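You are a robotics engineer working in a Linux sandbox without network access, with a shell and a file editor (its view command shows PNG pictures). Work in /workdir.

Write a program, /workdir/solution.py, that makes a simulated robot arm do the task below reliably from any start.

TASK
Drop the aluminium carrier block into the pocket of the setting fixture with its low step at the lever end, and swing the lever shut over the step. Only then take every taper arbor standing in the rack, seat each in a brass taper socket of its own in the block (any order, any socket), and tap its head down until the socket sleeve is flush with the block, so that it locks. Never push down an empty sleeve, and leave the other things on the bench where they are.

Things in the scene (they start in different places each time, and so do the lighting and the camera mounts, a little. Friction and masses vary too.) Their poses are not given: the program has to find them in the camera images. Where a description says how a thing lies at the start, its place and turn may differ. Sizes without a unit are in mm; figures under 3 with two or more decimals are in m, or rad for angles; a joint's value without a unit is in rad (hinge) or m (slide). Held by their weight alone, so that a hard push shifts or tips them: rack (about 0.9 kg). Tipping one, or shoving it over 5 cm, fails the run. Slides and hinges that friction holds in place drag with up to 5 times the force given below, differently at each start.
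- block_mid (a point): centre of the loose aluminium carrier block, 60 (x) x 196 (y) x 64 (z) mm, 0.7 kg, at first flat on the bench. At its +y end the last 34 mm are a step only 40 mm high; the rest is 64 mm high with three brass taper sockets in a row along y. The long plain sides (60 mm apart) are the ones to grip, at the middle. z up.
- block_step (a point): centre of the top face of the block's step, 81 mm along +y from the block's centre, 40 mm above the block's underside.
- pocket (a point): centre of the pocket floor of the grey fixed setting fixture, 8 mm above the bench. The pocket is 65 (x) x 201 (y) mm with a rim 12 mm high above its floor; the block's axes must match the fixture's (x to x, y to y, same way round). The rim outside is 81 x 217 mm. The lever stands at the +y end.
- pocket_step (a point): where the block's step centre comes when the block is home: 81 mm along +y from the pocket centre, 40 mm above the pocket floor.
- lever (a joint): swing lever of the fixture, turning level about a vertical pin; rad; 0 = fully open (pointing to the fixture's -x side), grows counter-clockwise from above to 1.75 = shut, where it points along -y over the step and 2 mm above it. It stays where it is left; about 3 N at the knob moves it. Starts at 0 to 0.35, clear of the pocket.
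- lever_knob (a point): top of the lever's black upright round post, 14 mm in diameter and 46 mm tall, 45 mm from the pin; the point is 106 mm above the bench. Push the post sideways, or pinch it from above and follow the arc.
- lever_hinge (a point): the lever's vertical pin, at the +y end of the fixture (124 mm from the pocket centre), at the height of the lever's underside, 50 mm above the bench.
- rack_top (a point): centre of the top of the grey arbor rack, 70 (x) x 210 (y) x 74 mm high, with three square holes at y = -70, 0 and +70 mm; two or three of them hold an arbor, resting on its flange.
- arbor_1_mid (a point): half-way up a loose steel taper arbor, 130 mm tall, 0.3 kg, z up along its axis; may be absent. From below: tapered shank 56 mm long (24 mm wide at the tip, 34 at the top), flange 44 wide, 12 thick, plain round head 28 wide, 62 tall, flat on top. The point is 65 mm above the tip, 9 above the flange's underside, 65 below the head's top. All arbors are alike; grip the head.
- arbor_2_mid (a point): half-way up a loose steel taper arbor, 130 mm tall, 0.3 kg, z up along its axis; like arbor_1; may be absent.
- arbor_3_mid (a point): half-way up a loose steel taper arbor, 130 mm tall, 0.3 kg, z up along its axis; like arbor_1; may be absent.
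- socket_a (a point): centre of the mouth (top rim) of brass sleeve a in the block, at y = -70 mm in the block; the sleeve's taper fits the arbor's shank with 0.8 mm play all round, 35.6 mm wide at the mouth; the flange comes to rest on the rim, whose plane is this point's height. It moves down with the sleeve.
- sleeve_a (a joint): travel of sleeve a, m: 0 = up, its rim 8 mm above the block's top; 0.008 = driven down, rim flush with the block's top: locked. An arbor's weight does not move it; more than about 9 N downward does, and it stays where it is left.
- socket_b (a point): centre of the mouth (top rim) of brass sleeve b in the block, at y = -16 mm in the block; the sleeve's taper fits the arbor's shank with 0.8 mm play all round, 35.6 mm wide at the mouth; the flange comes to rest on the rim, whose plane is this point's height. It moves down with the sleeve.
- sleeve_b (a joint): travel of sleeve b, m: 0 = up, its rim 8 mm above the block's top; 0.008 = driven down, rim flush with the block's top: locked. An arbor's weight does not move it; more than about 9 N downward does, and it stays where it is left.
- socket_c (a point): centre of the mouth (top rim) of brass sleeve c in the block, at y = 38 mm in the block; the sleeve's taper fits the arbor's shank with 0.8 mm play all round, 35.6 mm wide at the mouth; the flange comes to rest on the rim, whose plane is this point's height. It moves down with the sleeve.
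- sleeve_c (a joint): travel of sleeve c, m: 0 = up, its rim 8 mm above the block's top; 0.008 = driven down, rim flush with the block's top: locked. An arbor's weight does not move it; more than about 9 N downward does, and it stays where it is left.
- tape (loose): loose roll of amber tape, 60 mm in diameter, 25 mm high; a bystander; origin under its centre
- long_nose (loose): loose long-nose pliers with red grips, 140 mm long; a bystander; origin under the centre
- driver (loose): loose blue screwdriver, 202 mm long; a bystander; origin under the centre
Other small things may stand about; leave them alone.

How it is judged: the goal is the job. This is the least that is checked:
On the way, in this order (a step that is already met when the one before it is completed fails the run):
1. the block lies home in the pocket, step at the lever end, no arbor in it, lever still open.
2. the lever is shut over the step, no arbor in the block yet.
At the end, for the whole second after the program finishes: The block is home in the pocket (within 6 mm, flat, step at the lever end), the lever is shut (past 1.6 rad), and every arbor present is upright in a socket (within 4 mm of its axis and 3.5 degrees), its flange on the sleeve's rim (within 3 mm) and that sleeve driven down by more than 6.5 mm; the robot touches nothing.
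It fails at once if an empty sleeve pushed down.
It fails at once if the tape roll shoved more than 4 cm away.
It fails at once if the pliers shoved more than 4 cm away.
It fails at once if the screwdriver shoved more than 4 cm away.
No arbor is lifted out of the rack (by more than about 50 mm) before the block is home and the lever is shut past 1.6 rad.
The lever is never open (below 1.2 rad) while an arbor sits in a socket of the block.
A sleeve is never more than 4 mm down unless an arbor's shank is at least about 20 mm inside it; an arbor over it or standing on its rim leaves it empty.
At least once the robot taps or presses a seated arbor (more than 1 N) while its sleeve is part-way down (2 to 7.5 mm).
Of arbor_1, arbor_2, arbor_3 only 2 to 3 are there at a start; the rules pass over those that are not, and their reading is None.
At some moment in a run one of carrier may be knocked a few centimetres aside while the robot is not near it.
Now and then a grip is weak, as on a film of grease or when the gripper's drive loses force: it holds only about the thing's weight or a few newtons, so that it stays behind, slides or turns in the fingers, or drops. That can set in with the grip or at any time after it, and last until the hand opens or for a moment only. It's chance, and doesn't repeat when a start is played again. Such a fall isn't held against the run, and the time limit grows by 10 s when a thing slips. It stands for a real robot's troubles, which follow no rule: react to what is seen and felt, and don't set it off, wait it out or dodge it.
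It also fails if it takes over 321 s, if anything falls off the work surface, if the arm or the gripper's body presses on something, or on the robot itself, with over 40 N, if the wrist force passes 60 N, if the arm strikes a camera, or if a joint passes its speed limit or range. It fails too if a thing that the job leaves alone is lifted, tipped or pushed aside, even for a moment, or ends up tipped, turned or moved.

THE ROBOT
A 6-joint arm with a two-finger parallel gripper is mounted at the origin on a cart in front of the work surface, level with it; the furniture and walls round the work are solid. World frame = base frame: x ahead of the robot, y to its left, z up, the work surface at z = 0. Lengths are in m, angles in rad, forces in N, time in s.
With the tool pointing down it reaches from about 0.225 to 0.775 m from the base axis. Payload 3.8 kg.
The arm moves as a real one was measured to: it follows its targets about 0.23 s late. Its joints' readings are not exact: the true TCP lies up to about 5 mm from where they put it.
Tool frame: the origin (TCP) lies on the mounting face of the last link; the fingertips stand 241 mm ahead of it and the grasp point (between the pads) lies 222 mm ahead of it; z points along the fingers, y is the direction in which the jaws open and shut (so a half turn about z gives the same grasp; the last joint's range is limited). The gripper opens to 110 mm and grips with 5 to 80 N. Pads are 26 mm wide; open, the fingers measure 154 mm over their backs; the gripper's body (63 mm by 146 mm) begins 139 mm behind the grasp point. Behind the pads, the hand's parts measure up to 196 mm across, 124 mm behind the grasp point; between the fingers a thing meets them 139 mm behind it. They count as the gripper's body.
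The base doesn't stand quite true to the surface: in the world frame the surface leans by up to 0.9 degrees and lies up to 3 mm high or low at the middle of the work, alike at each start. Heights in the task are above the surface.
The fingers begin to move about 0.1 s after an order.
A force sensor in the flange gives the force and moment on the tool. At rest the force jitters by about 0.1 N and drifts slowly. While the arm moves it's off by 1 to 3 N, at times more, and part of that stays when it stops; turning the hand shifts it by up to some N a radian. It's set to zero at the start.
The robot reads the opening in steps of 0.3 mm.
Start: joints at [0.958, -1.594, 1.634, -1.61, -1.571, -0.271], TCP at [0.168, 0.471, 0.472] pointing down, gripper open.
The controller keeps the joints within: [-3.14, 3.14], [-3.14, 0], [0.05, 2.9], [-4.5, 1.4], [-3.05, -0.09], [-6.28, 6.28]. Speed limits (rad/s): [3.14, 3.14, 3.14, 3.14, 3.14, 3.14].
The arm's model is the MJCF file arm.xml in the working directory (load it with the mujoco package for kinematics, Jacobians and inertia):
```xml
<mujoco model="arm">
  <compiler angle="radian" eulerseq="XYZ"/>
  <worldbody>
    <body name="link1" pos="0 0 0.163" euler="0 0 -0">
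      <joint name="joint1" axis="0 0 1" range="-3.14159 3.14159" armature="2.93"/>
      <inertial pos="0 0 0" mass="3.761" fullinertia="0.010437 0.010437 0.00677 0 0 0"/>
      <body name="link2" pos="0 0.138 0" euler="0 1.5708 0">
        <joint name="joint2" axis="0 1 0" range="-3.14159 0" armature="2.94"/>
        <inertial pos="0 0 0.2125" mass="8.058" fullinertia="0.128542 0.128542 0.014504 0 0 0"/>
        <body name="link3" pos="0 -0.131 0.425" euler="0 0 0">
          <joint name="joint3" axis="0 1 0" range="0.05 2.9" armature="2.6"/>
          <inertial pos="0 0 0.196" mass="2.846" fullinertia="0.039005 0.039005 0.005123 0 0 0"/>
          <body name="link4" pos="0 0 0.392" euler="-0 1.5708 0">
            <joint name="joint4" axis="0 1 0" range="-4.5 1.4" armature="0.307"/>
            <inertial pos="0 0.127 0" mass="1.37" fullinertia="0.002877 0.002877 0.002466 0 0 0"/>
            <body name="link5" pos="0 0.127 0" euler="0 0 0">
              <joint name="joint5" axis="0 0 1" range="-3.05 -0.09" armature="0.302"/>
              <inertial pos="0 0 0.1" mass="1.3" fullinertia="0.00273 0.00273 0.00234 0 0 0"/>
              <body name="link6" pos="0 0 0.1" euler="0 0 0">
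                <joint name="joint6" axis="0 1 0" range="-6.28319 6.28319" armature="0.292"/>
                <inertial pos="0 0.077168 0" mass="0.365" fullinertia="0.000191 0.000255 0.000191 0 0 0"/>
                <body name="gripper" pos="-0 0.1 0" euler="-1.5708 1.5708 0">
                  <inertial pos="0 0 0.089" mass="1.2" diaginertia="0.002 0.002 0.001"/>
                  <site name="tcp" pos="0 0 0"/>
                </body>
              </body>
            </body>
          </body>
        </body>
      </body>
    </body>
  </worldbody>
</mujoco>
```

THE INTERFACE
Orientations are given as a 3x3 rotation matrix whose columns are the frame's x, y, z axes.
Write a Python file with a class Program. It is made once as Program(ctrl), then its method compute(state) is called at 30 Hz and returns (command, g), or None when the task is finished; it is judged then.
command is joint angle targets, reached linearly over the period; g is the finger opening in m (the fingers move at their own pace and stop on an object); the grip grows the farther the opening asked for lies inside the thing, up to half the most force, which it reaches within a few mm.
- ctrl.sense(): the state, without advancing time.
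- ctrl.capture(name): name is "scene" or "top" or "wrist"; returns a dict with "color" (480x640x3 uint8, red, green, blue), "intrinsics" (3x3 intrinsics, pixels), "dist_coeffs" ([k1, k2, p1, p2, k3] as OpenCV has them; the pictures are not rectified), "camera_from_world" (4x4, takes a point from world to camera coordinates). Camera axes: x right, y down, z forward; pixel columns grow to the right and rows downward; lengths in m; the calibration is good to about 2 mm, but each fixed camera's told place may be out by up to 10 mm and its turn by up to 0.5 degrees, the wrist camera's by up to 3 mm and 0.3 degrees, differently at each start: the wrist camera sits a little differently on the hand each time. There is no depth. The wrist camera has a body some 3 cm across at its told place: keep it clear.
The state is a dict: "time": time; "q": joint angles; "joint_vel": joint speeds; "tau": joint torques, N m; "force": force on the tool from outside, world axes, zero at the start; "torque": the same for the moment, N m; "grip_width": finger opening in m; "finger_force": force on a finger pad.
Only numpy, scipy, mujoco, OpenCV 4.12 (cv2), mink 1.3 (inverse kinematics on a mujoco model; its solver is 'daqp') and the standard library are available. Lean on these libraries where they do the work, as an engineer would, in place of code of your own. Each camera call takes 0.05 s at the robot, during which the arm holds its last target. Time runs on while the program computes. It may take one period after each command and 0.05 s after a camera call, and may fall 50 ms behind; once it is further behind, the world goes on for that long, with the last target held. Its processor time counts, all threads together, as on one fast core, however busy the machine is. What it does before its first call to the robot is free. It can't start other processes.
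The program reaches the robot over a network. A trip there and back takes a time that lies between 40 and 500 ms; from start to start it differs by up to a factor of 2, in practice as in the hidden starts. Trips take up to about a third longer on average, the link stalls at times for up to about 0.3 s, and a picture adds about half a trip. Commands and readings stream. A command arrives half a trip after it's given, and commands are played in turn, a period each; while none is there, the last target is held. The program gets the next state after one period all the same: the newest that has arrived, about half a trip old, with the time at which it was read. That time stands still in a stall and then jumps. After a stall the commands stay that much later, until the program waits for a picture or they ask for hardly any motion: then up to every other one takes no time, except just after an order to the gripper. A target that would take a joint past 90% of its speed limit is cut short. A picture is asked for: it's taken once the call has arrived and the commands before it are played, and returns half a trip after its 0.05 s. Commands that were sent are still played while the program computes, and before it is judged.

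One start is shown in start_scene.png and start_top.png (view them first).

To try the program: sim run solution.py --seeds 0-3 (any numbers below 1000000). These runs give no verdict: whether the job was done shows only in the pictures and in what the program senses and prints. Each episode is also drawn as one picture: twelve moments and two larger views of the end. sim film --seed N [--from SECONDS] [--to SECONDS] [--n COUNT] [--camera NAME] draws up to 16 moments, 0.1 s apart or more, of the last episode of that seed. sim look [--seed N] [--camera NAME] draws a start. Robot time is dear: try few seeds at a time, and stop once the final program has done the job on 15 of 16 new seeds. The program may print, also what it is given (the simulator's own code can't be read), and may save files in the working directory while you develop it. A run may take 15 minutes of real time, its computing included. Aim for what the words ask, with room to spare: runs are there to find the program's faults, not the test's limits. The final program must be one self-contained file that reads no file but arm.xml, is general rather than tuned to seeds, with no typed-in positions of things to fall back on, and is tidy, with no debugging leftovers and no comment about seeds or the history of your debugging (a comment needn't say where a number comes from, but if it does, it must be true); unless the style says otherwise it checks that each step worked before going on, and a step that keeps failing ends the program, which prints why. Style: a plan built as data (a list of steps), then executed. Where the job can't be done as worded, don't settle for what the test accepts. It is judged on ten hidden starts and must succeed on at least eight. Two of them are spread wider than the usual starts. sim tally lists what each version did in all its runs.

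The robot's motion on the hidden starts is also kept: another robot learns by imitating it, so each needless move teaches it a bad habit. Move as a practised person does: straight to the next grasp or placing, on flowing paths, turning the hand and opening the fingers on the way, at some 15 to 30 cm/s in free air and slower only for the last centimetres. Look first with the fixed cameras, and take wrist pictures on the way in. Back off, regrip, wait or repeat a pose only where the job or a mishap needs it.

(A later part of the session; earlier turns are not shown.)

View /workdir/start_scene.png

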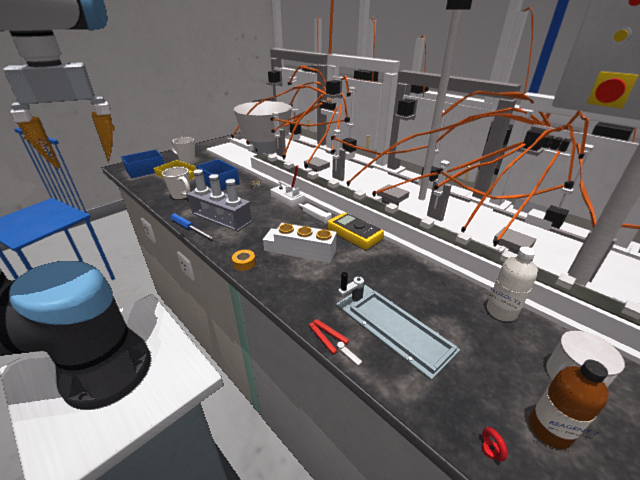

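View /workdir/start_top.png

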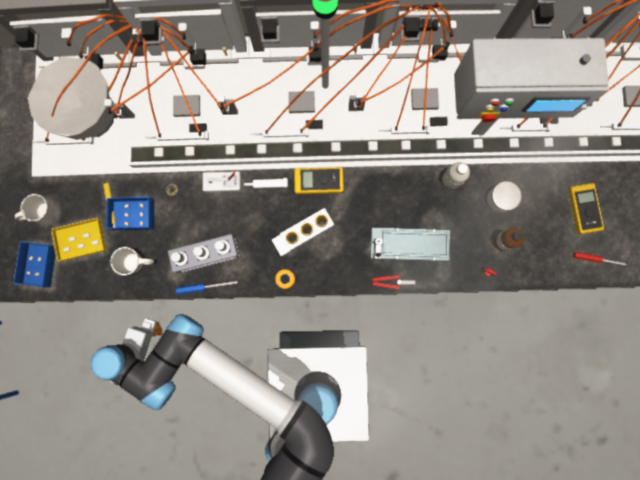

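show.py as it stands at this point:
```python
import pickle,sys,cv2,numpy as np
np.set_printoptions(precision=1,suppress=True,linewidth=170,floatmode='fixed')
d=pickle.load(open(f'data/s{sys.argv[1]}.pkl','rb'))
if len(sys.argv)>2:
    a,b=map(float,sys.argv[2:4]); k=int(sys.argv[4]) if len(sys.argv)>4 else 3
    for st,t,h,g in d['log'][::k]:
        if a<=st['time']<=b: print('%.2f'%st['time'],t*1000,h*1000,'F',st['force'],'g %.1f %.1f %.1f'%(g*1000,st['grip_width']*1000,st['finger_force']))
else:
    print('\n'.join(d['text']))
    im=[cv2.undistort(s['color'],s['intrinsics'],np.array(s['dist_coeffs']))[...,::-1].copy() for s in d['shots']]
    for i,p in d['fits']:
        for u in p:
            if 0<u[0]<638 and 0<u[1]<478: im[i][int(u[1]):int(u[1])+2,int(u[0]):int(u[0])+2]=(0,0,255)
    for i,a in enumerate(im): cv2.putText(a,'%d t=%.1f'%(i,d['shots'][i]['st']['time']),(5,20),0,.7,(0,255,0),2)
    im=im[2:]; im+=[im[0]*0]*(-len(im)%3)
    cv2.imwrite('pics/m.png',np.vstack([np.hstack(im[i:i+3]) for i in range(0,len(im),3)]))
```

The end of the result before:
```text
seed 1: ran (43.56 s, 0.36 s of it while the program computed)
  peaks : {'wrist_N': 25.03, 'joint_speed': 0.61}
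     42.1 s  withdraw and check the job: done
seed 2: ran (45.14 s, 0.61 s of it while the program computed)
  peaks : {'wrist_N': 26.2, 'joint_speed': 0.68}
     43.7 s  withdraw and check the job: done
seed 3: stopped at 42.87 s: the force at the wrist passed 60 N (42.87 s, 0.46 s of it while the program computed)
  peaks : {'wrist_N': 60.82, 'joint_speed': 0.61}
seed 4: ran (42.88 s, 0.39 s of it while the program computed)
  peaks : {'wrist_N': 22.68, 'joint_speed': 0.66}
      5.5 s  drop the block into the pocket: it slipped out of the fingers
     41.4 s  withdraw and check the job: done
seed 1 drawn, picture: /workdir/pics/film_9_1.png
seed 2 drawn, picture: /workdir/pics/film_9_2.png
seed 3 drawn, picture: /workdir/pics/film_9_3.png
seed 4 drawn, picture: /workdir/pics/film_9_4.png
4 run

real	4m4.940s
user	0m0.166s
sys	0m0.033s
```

```bash
cd /workdir; ls data; cat last.txt | sed -n 9,20p; sim film --seed 3 --from 38 --to 42.9 --n 12; python show.py 4 3.8 7 3; python show.py 4 | grep -v pic1\ 
```

View /workdir/pics/film_9_3.png

View /workdir/pics/m.png

```text
first0.pkl
p1.pkl
s0.pkl
s1.pkl
s2.pkl
s4.pkl
second0.pkl
start_1799215330211126954.pkl
start_1799215332162741193.pkl
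     43.7 s  withdraw and check the job: done
    LOG data/r_471e8.pkl
seed 3: stopped at 42.87 s: the force at the wrist passed 60 N (42.87 s, 0.46 s of it while the program computed)
  peaks (forces smoothed over 0.04 s; joint_speed as a share of its limit): {'wrist_N': 60.82, 'joint_speed': 0.61}
seed 4: ran (42.88 s, 0.39 s of it while the program computed)
  peaks (forces smoothed over 0.04 s; joint_speed as a share of its limit): {'wrist_N': 22.68, 'joint_speed': 0.66}
  printed:
      5.5 s  drop the block into the pocket: it slipped out of the fingers
     41.4 s  withdraw and check the job: done
    LOG data/r_e532b.pkl
seed 1 drawn, picture: /workdir/pics/film_9_1.png
seed 2 drawn, picture: /workdir/pics/film_9_2.png
picture: /workdir/pics/part_0_3.png
Traceback (most recent call last):
  File "/workdir/show.py", line 3, in <module>
    d=pickle.load(open(f'data/s{sys.argv[1]}.pkl','rb'))
ModuleNotFoundError: No module named 'program'
Traceback (most recent call last):
  File "/workdir/show.py", line 3, in <module>
    d=pickle.load(open(f'data/s{sys.argv[1]}.pkl','rb'))
ModuleNotFoundError: No module named 'program'
```

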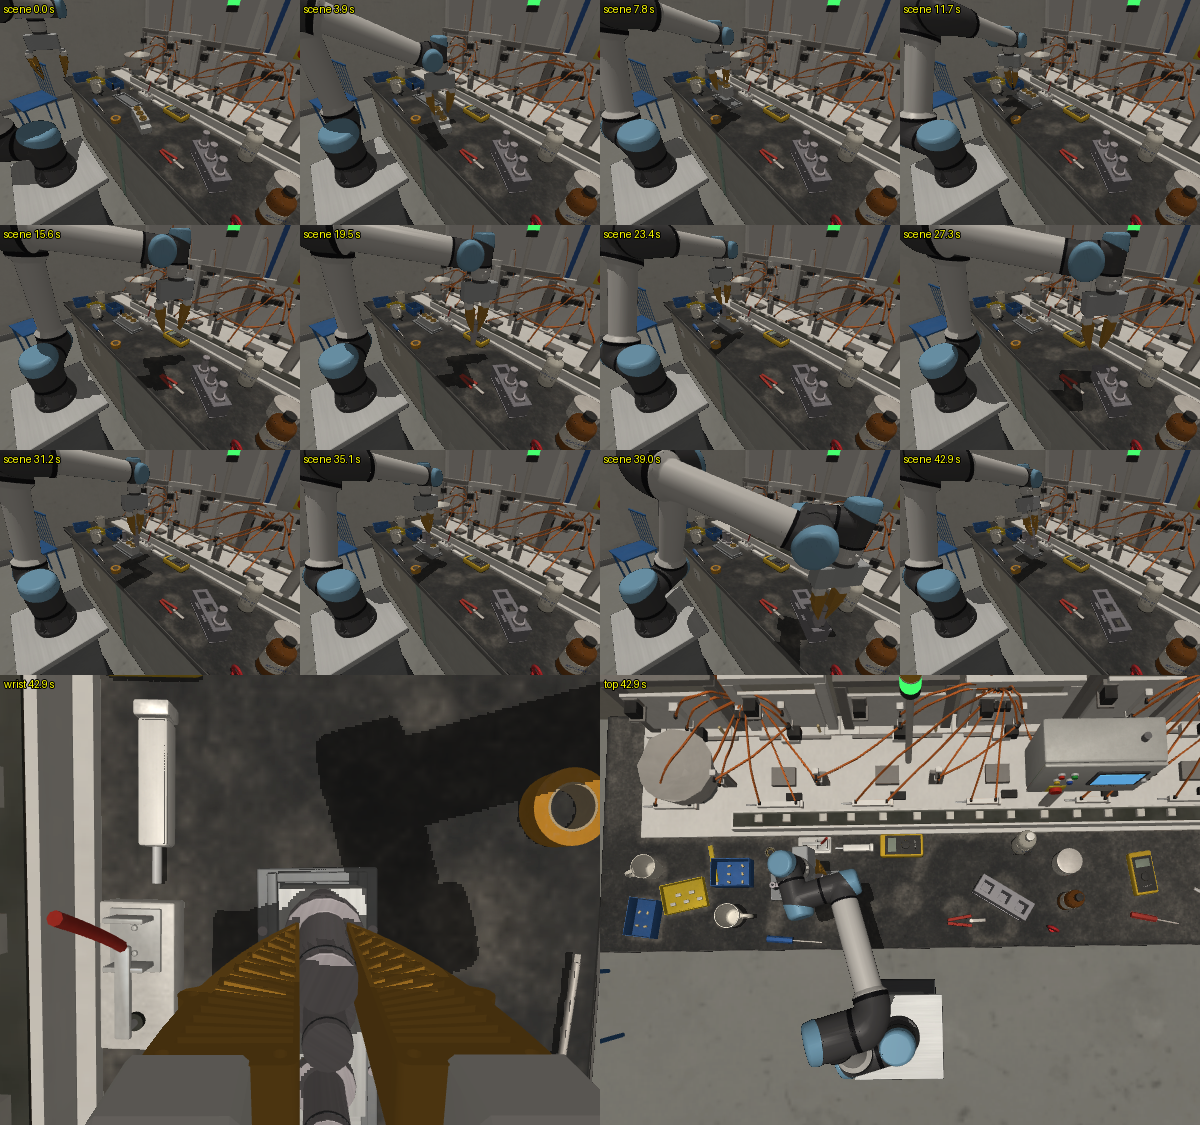

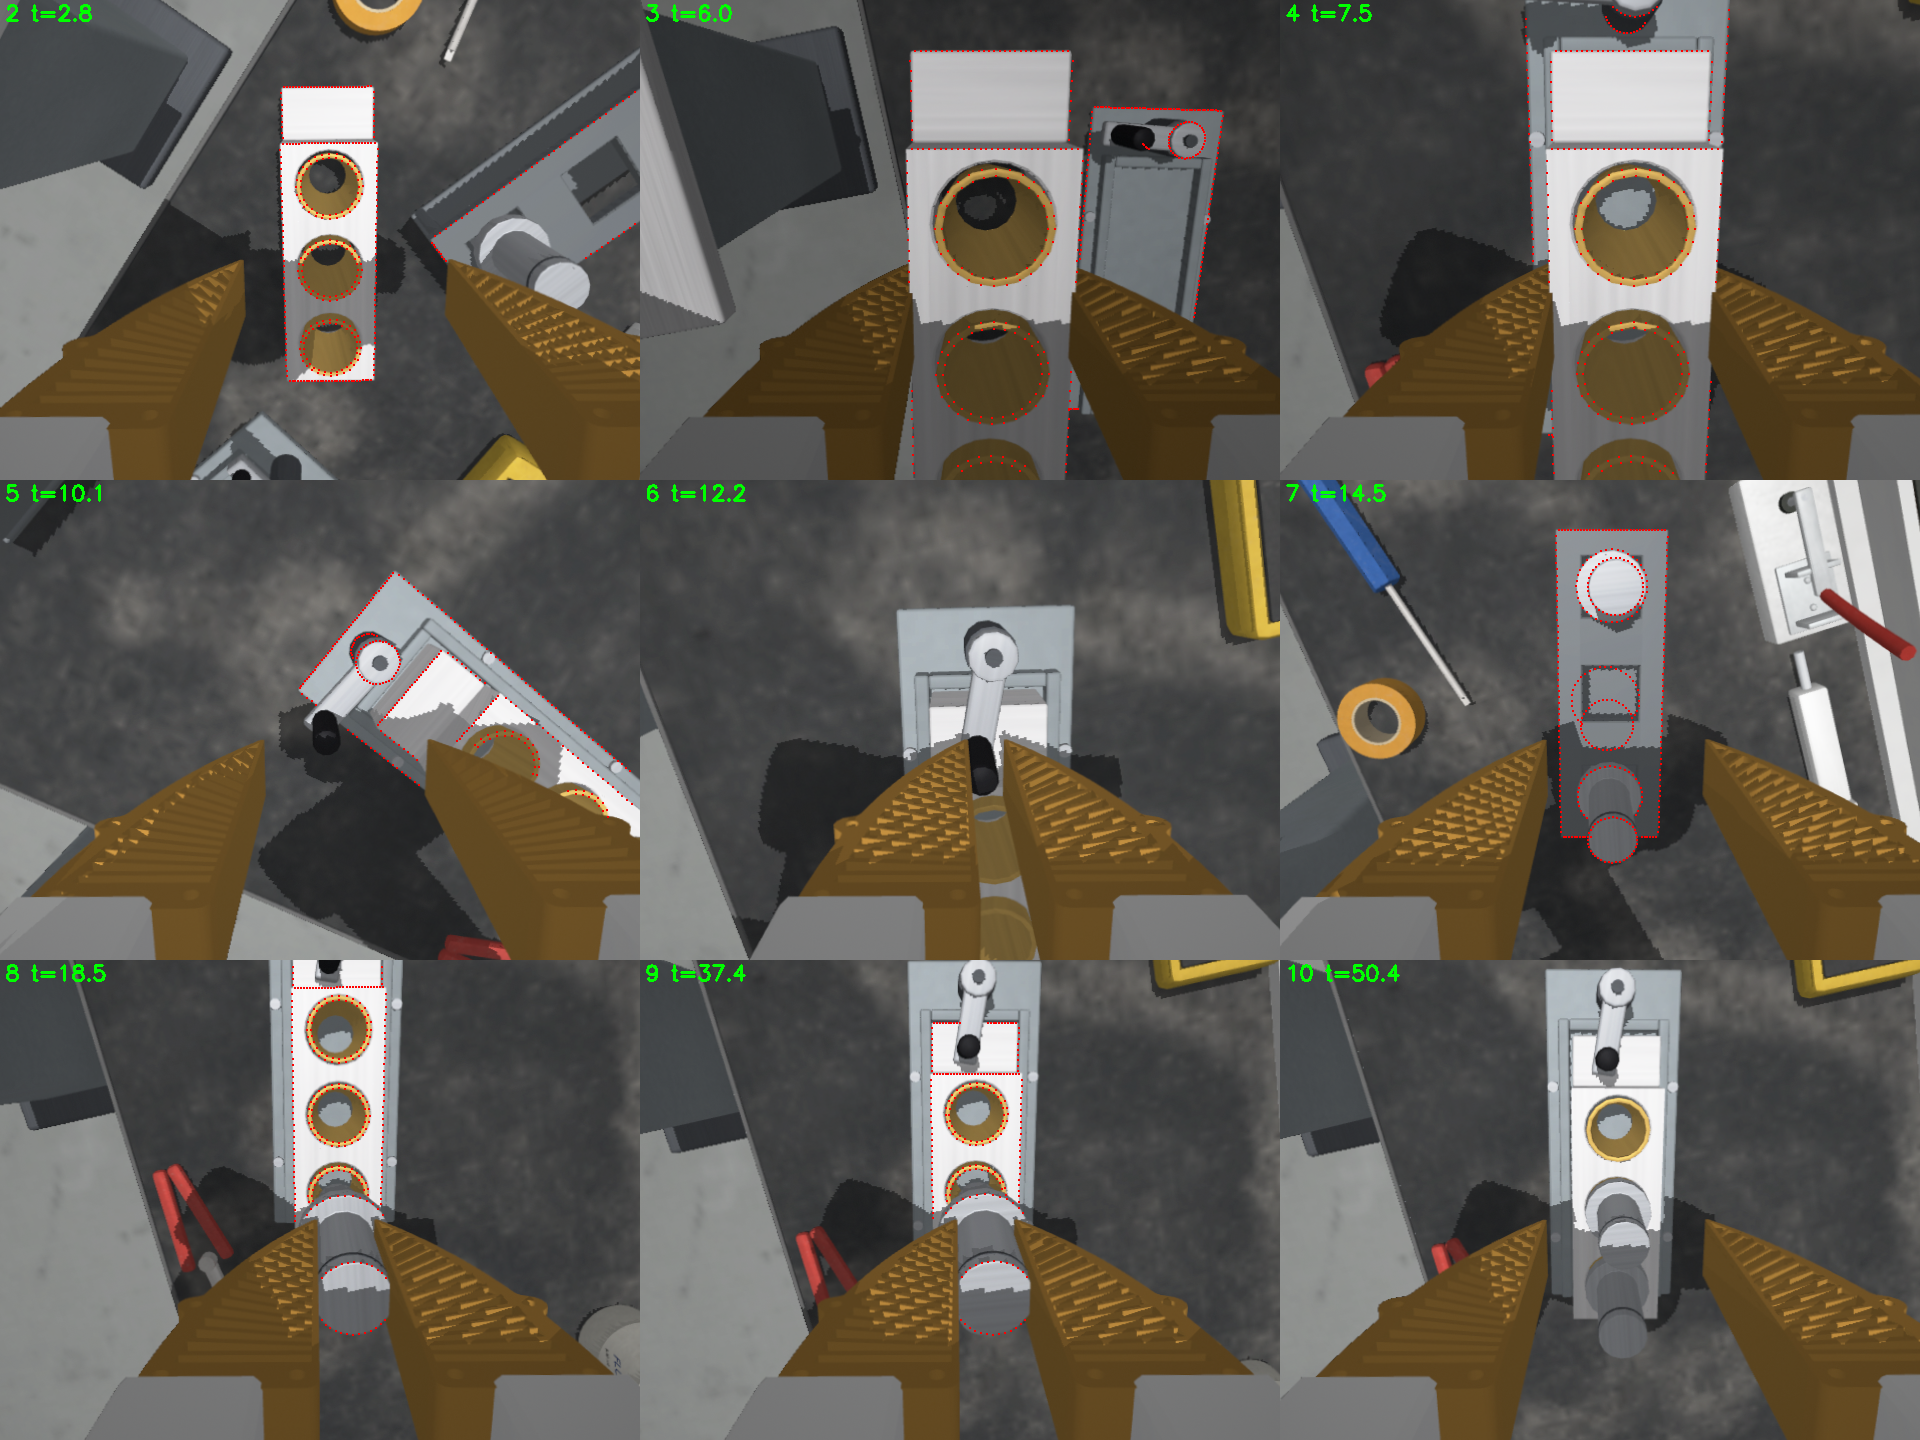

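```bash
cd /workdir; echo "class Picture: pass" > program.py; sim film --seed 3 --from 38.6 --to 42.9 --n 16 --camera wrist;  python show.py 4 3.8 7 3; python show.py 4 | grep -v pic1\ 
```

View /workdir/pics/part_1_3.png

View /workdir/pics/m.png

```text
picture: /workdir/pics/part_1_3.png
3.82 [521.4 123.0  45.7] [521.5 123.1  95.1] F [5.8 7.5 0.3] g 76.0 75.9 0.0
3.92 [521.4 123.0  41.7] [521.6 123.0  72.8] F [ 5.3  7.5 -1.2] g 76.0 75.9 0.0
3.97 [521.4 123.0  40.8] [521.5 123.0  63.9] F [ 6.0  6.6 -1.5] g 76.0 75.9 0.0
3.97 [521.4 123.0  40.8] [521.5 123.0  63.9] F [ 6.0  6.6 -1.5] g 50.0 75.9 0.0
4.22 [521.4 123.0  40.8] [521.4 123.0  43.1] F [ 6.5  7.2 -0.1] g 50.0 75.9 0.0
4.33 [521.4 123.0  40.8] [521.3 123.0  41.0] F [ 6.2  7.0 -0.1] g 50.0 75.9 0.0
4.42 [521.4 123.0  40.8] [521.4 123.0  40.5] F [6.1 7.3 0.2] g 50.0 75.9 0.0
4.53 [521.4 123.0  40.8] [521.4 123.0  40.6] F [6.1 7.3 0.2] g 50.0 64.3 0.0
4.62 [521.4 123.0  42.7] [521.4 123.0  40.6] F [ 7.1  7.4 -2.0] g 50.0 58.2 40.0
4.72 [521.4 123.0  51.5] [521.4 123.0  40.7] F [ 7.1  7.4 -2.2] g 50.0 58.2 40.0
4.83 [521.4 123.0  70.7] [521.3 123.0  40.7] F [ 6.9  7.3 -1.9] g 50.0 58.7 26.9
4.92 [521.4 123.0  96.8] [521.3 123.0  40.7] F [ 7.1  7.3 -2.4] g 50.0 58.7 26.7
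5.02 [521.3 122.7 124.4] [521.2 123.0  41.7] F [ 7.2  7.7 -3.4] g 50.0 58.7 26.7
5.12 [520.1 119.5 147.9] [521.1 123.0  47.4] F [ 6.9  7.3 -4.7] g 50.0 58.7 26.7
5.22 [516.7 109.6 162.4] [521.1 123.0  62.8] F [ 6.8  7.4 -4.6] g 50.0 57.9 26.7
5.33 [511.1  93.7 167.3] [521.2 123.0  84.9] F [ 2.7  6.2 -2.5] g 50.0 53.7 0.0
5.42 [506.8  81.5 168.0] [521.9 122.8 108.8] F [ 5.6  7.8 -0.6] g 50.0 50.6 0.0
5.52 [505.1  76.4 168.0] [521.4 120.8 133.5] F [ 6.5  8.6 -0.3] g 50.0 50.0 0.0
5.62 [505.1  76.4 168.0] [519.0 114.1 152.1] F [6.3 8.9 1.3] g 76.0 50.0 0.0
5.72 [505.4  77.4 169.5] [514.0 100.4 162.6] F [5.4 7.1 1.7] g 76.0 50.0 0.0
5.82 [507.2  82.1 176.7] [509.8  88.8 165.9] F [4.1 6.2 0.9] g 76.0 50.0 0.0
5.92 [510.8  91.8 191.6] [506.7  80.4 167.4] F [ 3.8  6.4 -0.4] g 110.0 50.0 0.0
6.02 [514.7 102.3 207.7] [505.7  77.9 167.8] F [ 4.6  7.7 -0.0] g 110.0 67.4 0.0
6.12 [517.0 108.5 217.2] [505.5  77.7 169.0] F [ 4.0  7.1 -1.2] g 110.0 75.0 0.0
6.22 [517.6 110.3 219.9] [506.4  80.3 173.4] F [ 4.3  7.0 -1.1] g 110.0 75.9 0.0
6.70 [517.7 110.5 219.7] [517.5 109.5 218.7] F [ 4.6  7.2 -0.3] g 110.0 109.9 0.0
6.79 [518.1 111.5 217.0] [517.6 110.1 219.6] F [ 4.2  7.5 -0.2] g 110.0 109.9 0.0
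6.89 [519.2 114.3 210.1] [517.7 110.4 219.9] F [4.5 7.4 0.1] g 100.0 109.9 0.0
6.99 [520.5 117.9 200.8] [518.0 110.9 218.7] F [4.9 7.3 0.5] g 100.0 109.9 0.0
      lever 0.00 0.58
      lever 0.25 0.75
  0.7 s  survey the bench: done
      fit pic2 n=356 share=0.96 [521.3 123.3   0.8] tilt [ 0.2 -0.4] yaw -165.1  | hand [-13.2  14.5 189.9] tilt [-0.5  0. ] yaw -88.1
  4.5 s  grasp the block: done
  5.5 s  drop the block into the pocket: it slipped out of the fingers
      fit pic3 n=356 share=0.97 [521.3 123.3   1.1] tilt [ 0.2 -0.5] yaw -165.1  | hand [ 10.8  13.4 213.3] tilt [-0.5 -0.1] yaw -69.0
  6.7 s  find the block again: done
      fit pic4 n=356 share=0.97 [521.5 123.5   1.1] tilt [ 0.2 -0.5] yaw -165.1  | hand [  2.9   0.9 193.1] tilt [-0.5  0. ] yaw -87.6
  8.8 s  grasp the block: done
      fit pic5 n=257 share=0.95 [ 403.2 -213.5  126.6] tilt [0.3 1. ] yaw -13.9  | hand [ 1.   0.  40.7] tilt [-1.   0.1] yaw -90.0
      fit pic5 n=168 share=0.85 [ 541.9 -307.    -5.6] tilt [ 0.1 -0.1] yaw -11.1  | hand [  58.6 -157.2  172.7] tilt [ 0.  -0.1] yaw -92.8
      fit pic6 n=258 share=0.91 [ 541.  -306.5   31. ] tilt [ 0.3 -0.1] yaw -11.1  | hand [ 1.2  0.1 40.9] tilt [-1.2  0.1] yaw -90.0
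      fit pic6 n=77 share=0.82 [ 541.4 -307.6   -5.5] tilt [ 0.1 -0.1] yaw -11.2  | hand [ 2.9 -0.8 77.4] tilt [-1.1  0.2] yaw -89.9
 13.9 s  drop the block into the pocket: done
      fit pic7 n=184 share=0.83 [ 540.9 -305.5   -5.5] tilt [ 0.1 -0.1] yaw -11.2  | hand [  41.1 -115.9  150.1] tilt [-0.1 -0.1] yaw -140.8
      fit pic7 n=130 share=0.95 [ 540.7 -307.2    5.9] tilt [ 0.1 -0. ] yaw -11.1  | hand [  42.1 -117.3  138.8] tilt [-0.1 -0.1] yaw -140.8
      lever 0.16 1.60
 15.5 s  see the block home: done
      lever 1.72 1.40
 17.8 s  shut the lever: done
      fit pic9 n=157 share=1.00 [456.8 358.8   3.6] tilt [ 0.  -0.1] yaw 7.5  | hand [ -0.4 -10.  216.2] tilt [ 0.1 -0. ] yaw -90.3
      fit pic9 n=94 share=0.29 [462.3 292.3  77.4] tilt [ 0.  -0.1] yaw 7.5  | hand [ 66.2  -7.  142.3] tilt [ 0.1 -0. ] yaw -90.3
      fit pic9 n=92 share=0.92 [458.1 357.7  77.5] tilt [ 0.  -0.1] yaw 7.5  | hand [  0.8 -11.1 142.2] tilt [ 0.1 -0. ] yaw -90.3
      fit pic9 n=106 share=0.82 [449.  428.6  77.6] tilt [ 0.  -0.1] yaw 7.5  | hand [-70.7 -11.1 142.1] tilt [ 0.1 -0. ] yaw -90.3
 20.9 s  count the arbors: done
 22.1 s  grasp arbor 1: done
      fit pic10 n=49 share=0.98 [ 526.8 -368.3  155.3] tilt [ 0.  -0.5] yaw -11.0  | hand [-0.4 -0.1 42.2] tilt [ 0.5 -0.1] yaw -90.0
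      fit pic10 n=243 share=0.77 [ 541.6 -307.8    4.8] tilt [ 0.1 -0.1] yaw -11.2  | hand [-62.7  -3.3 192.7] tilt [ 0.  -0.1] yaw -89.8
 26.8 s  seat arbor 1: done
 29.3 s  tap arbor 1 down: done
 33.4 s  grasp arbor 2: done
      fit pic11 n=48 share=1.00 [ 537.9 -315.2  176.7] tilt [-0.  -0.5] yaw -11.0  | hand [-0.3 -0.1 41.6] tilt [ 0.5 -0. ] yaw -90.0
      fit pic11 n=199 share=0.87 [ 541.2 -308.3    4.1] tilt [0.2 0.1] yaw -11.1  | hand [ -7.7  -2.2 214.2] tilt [-0.2 -0.1] yaw -89.9
 38.5 s  seat arbor 2: done
 40.5 s  tap arbor 2 down: done
      fit pic12 n=217 share=0.90 [ 541.3 -307.8    4.9] tilt [0.2 0.1] yaw -11.2  | hand [-16.1   1.1 204.3] tilt [-0.1 -0.2] yaw -89.9
      fit pic12 n=88 share=0.89 [ 528.  -376.2   68.9] tilt [0.2 0.1] yaw -11.2  | hand [ 53.5   0.9 140.3] tilt [-0.1 -0.2] yaw -89.9
      fit pic12 n=92 share=0.89 [ 538.5 -323.6   68.9] tilt [0.2 0.1] yaw -11.2  | hand [ -0.1   0.7 140.3] tilt [-0.1 -0.2] yaw -89.9
 41.4 s  withdraw and check the job: done
```

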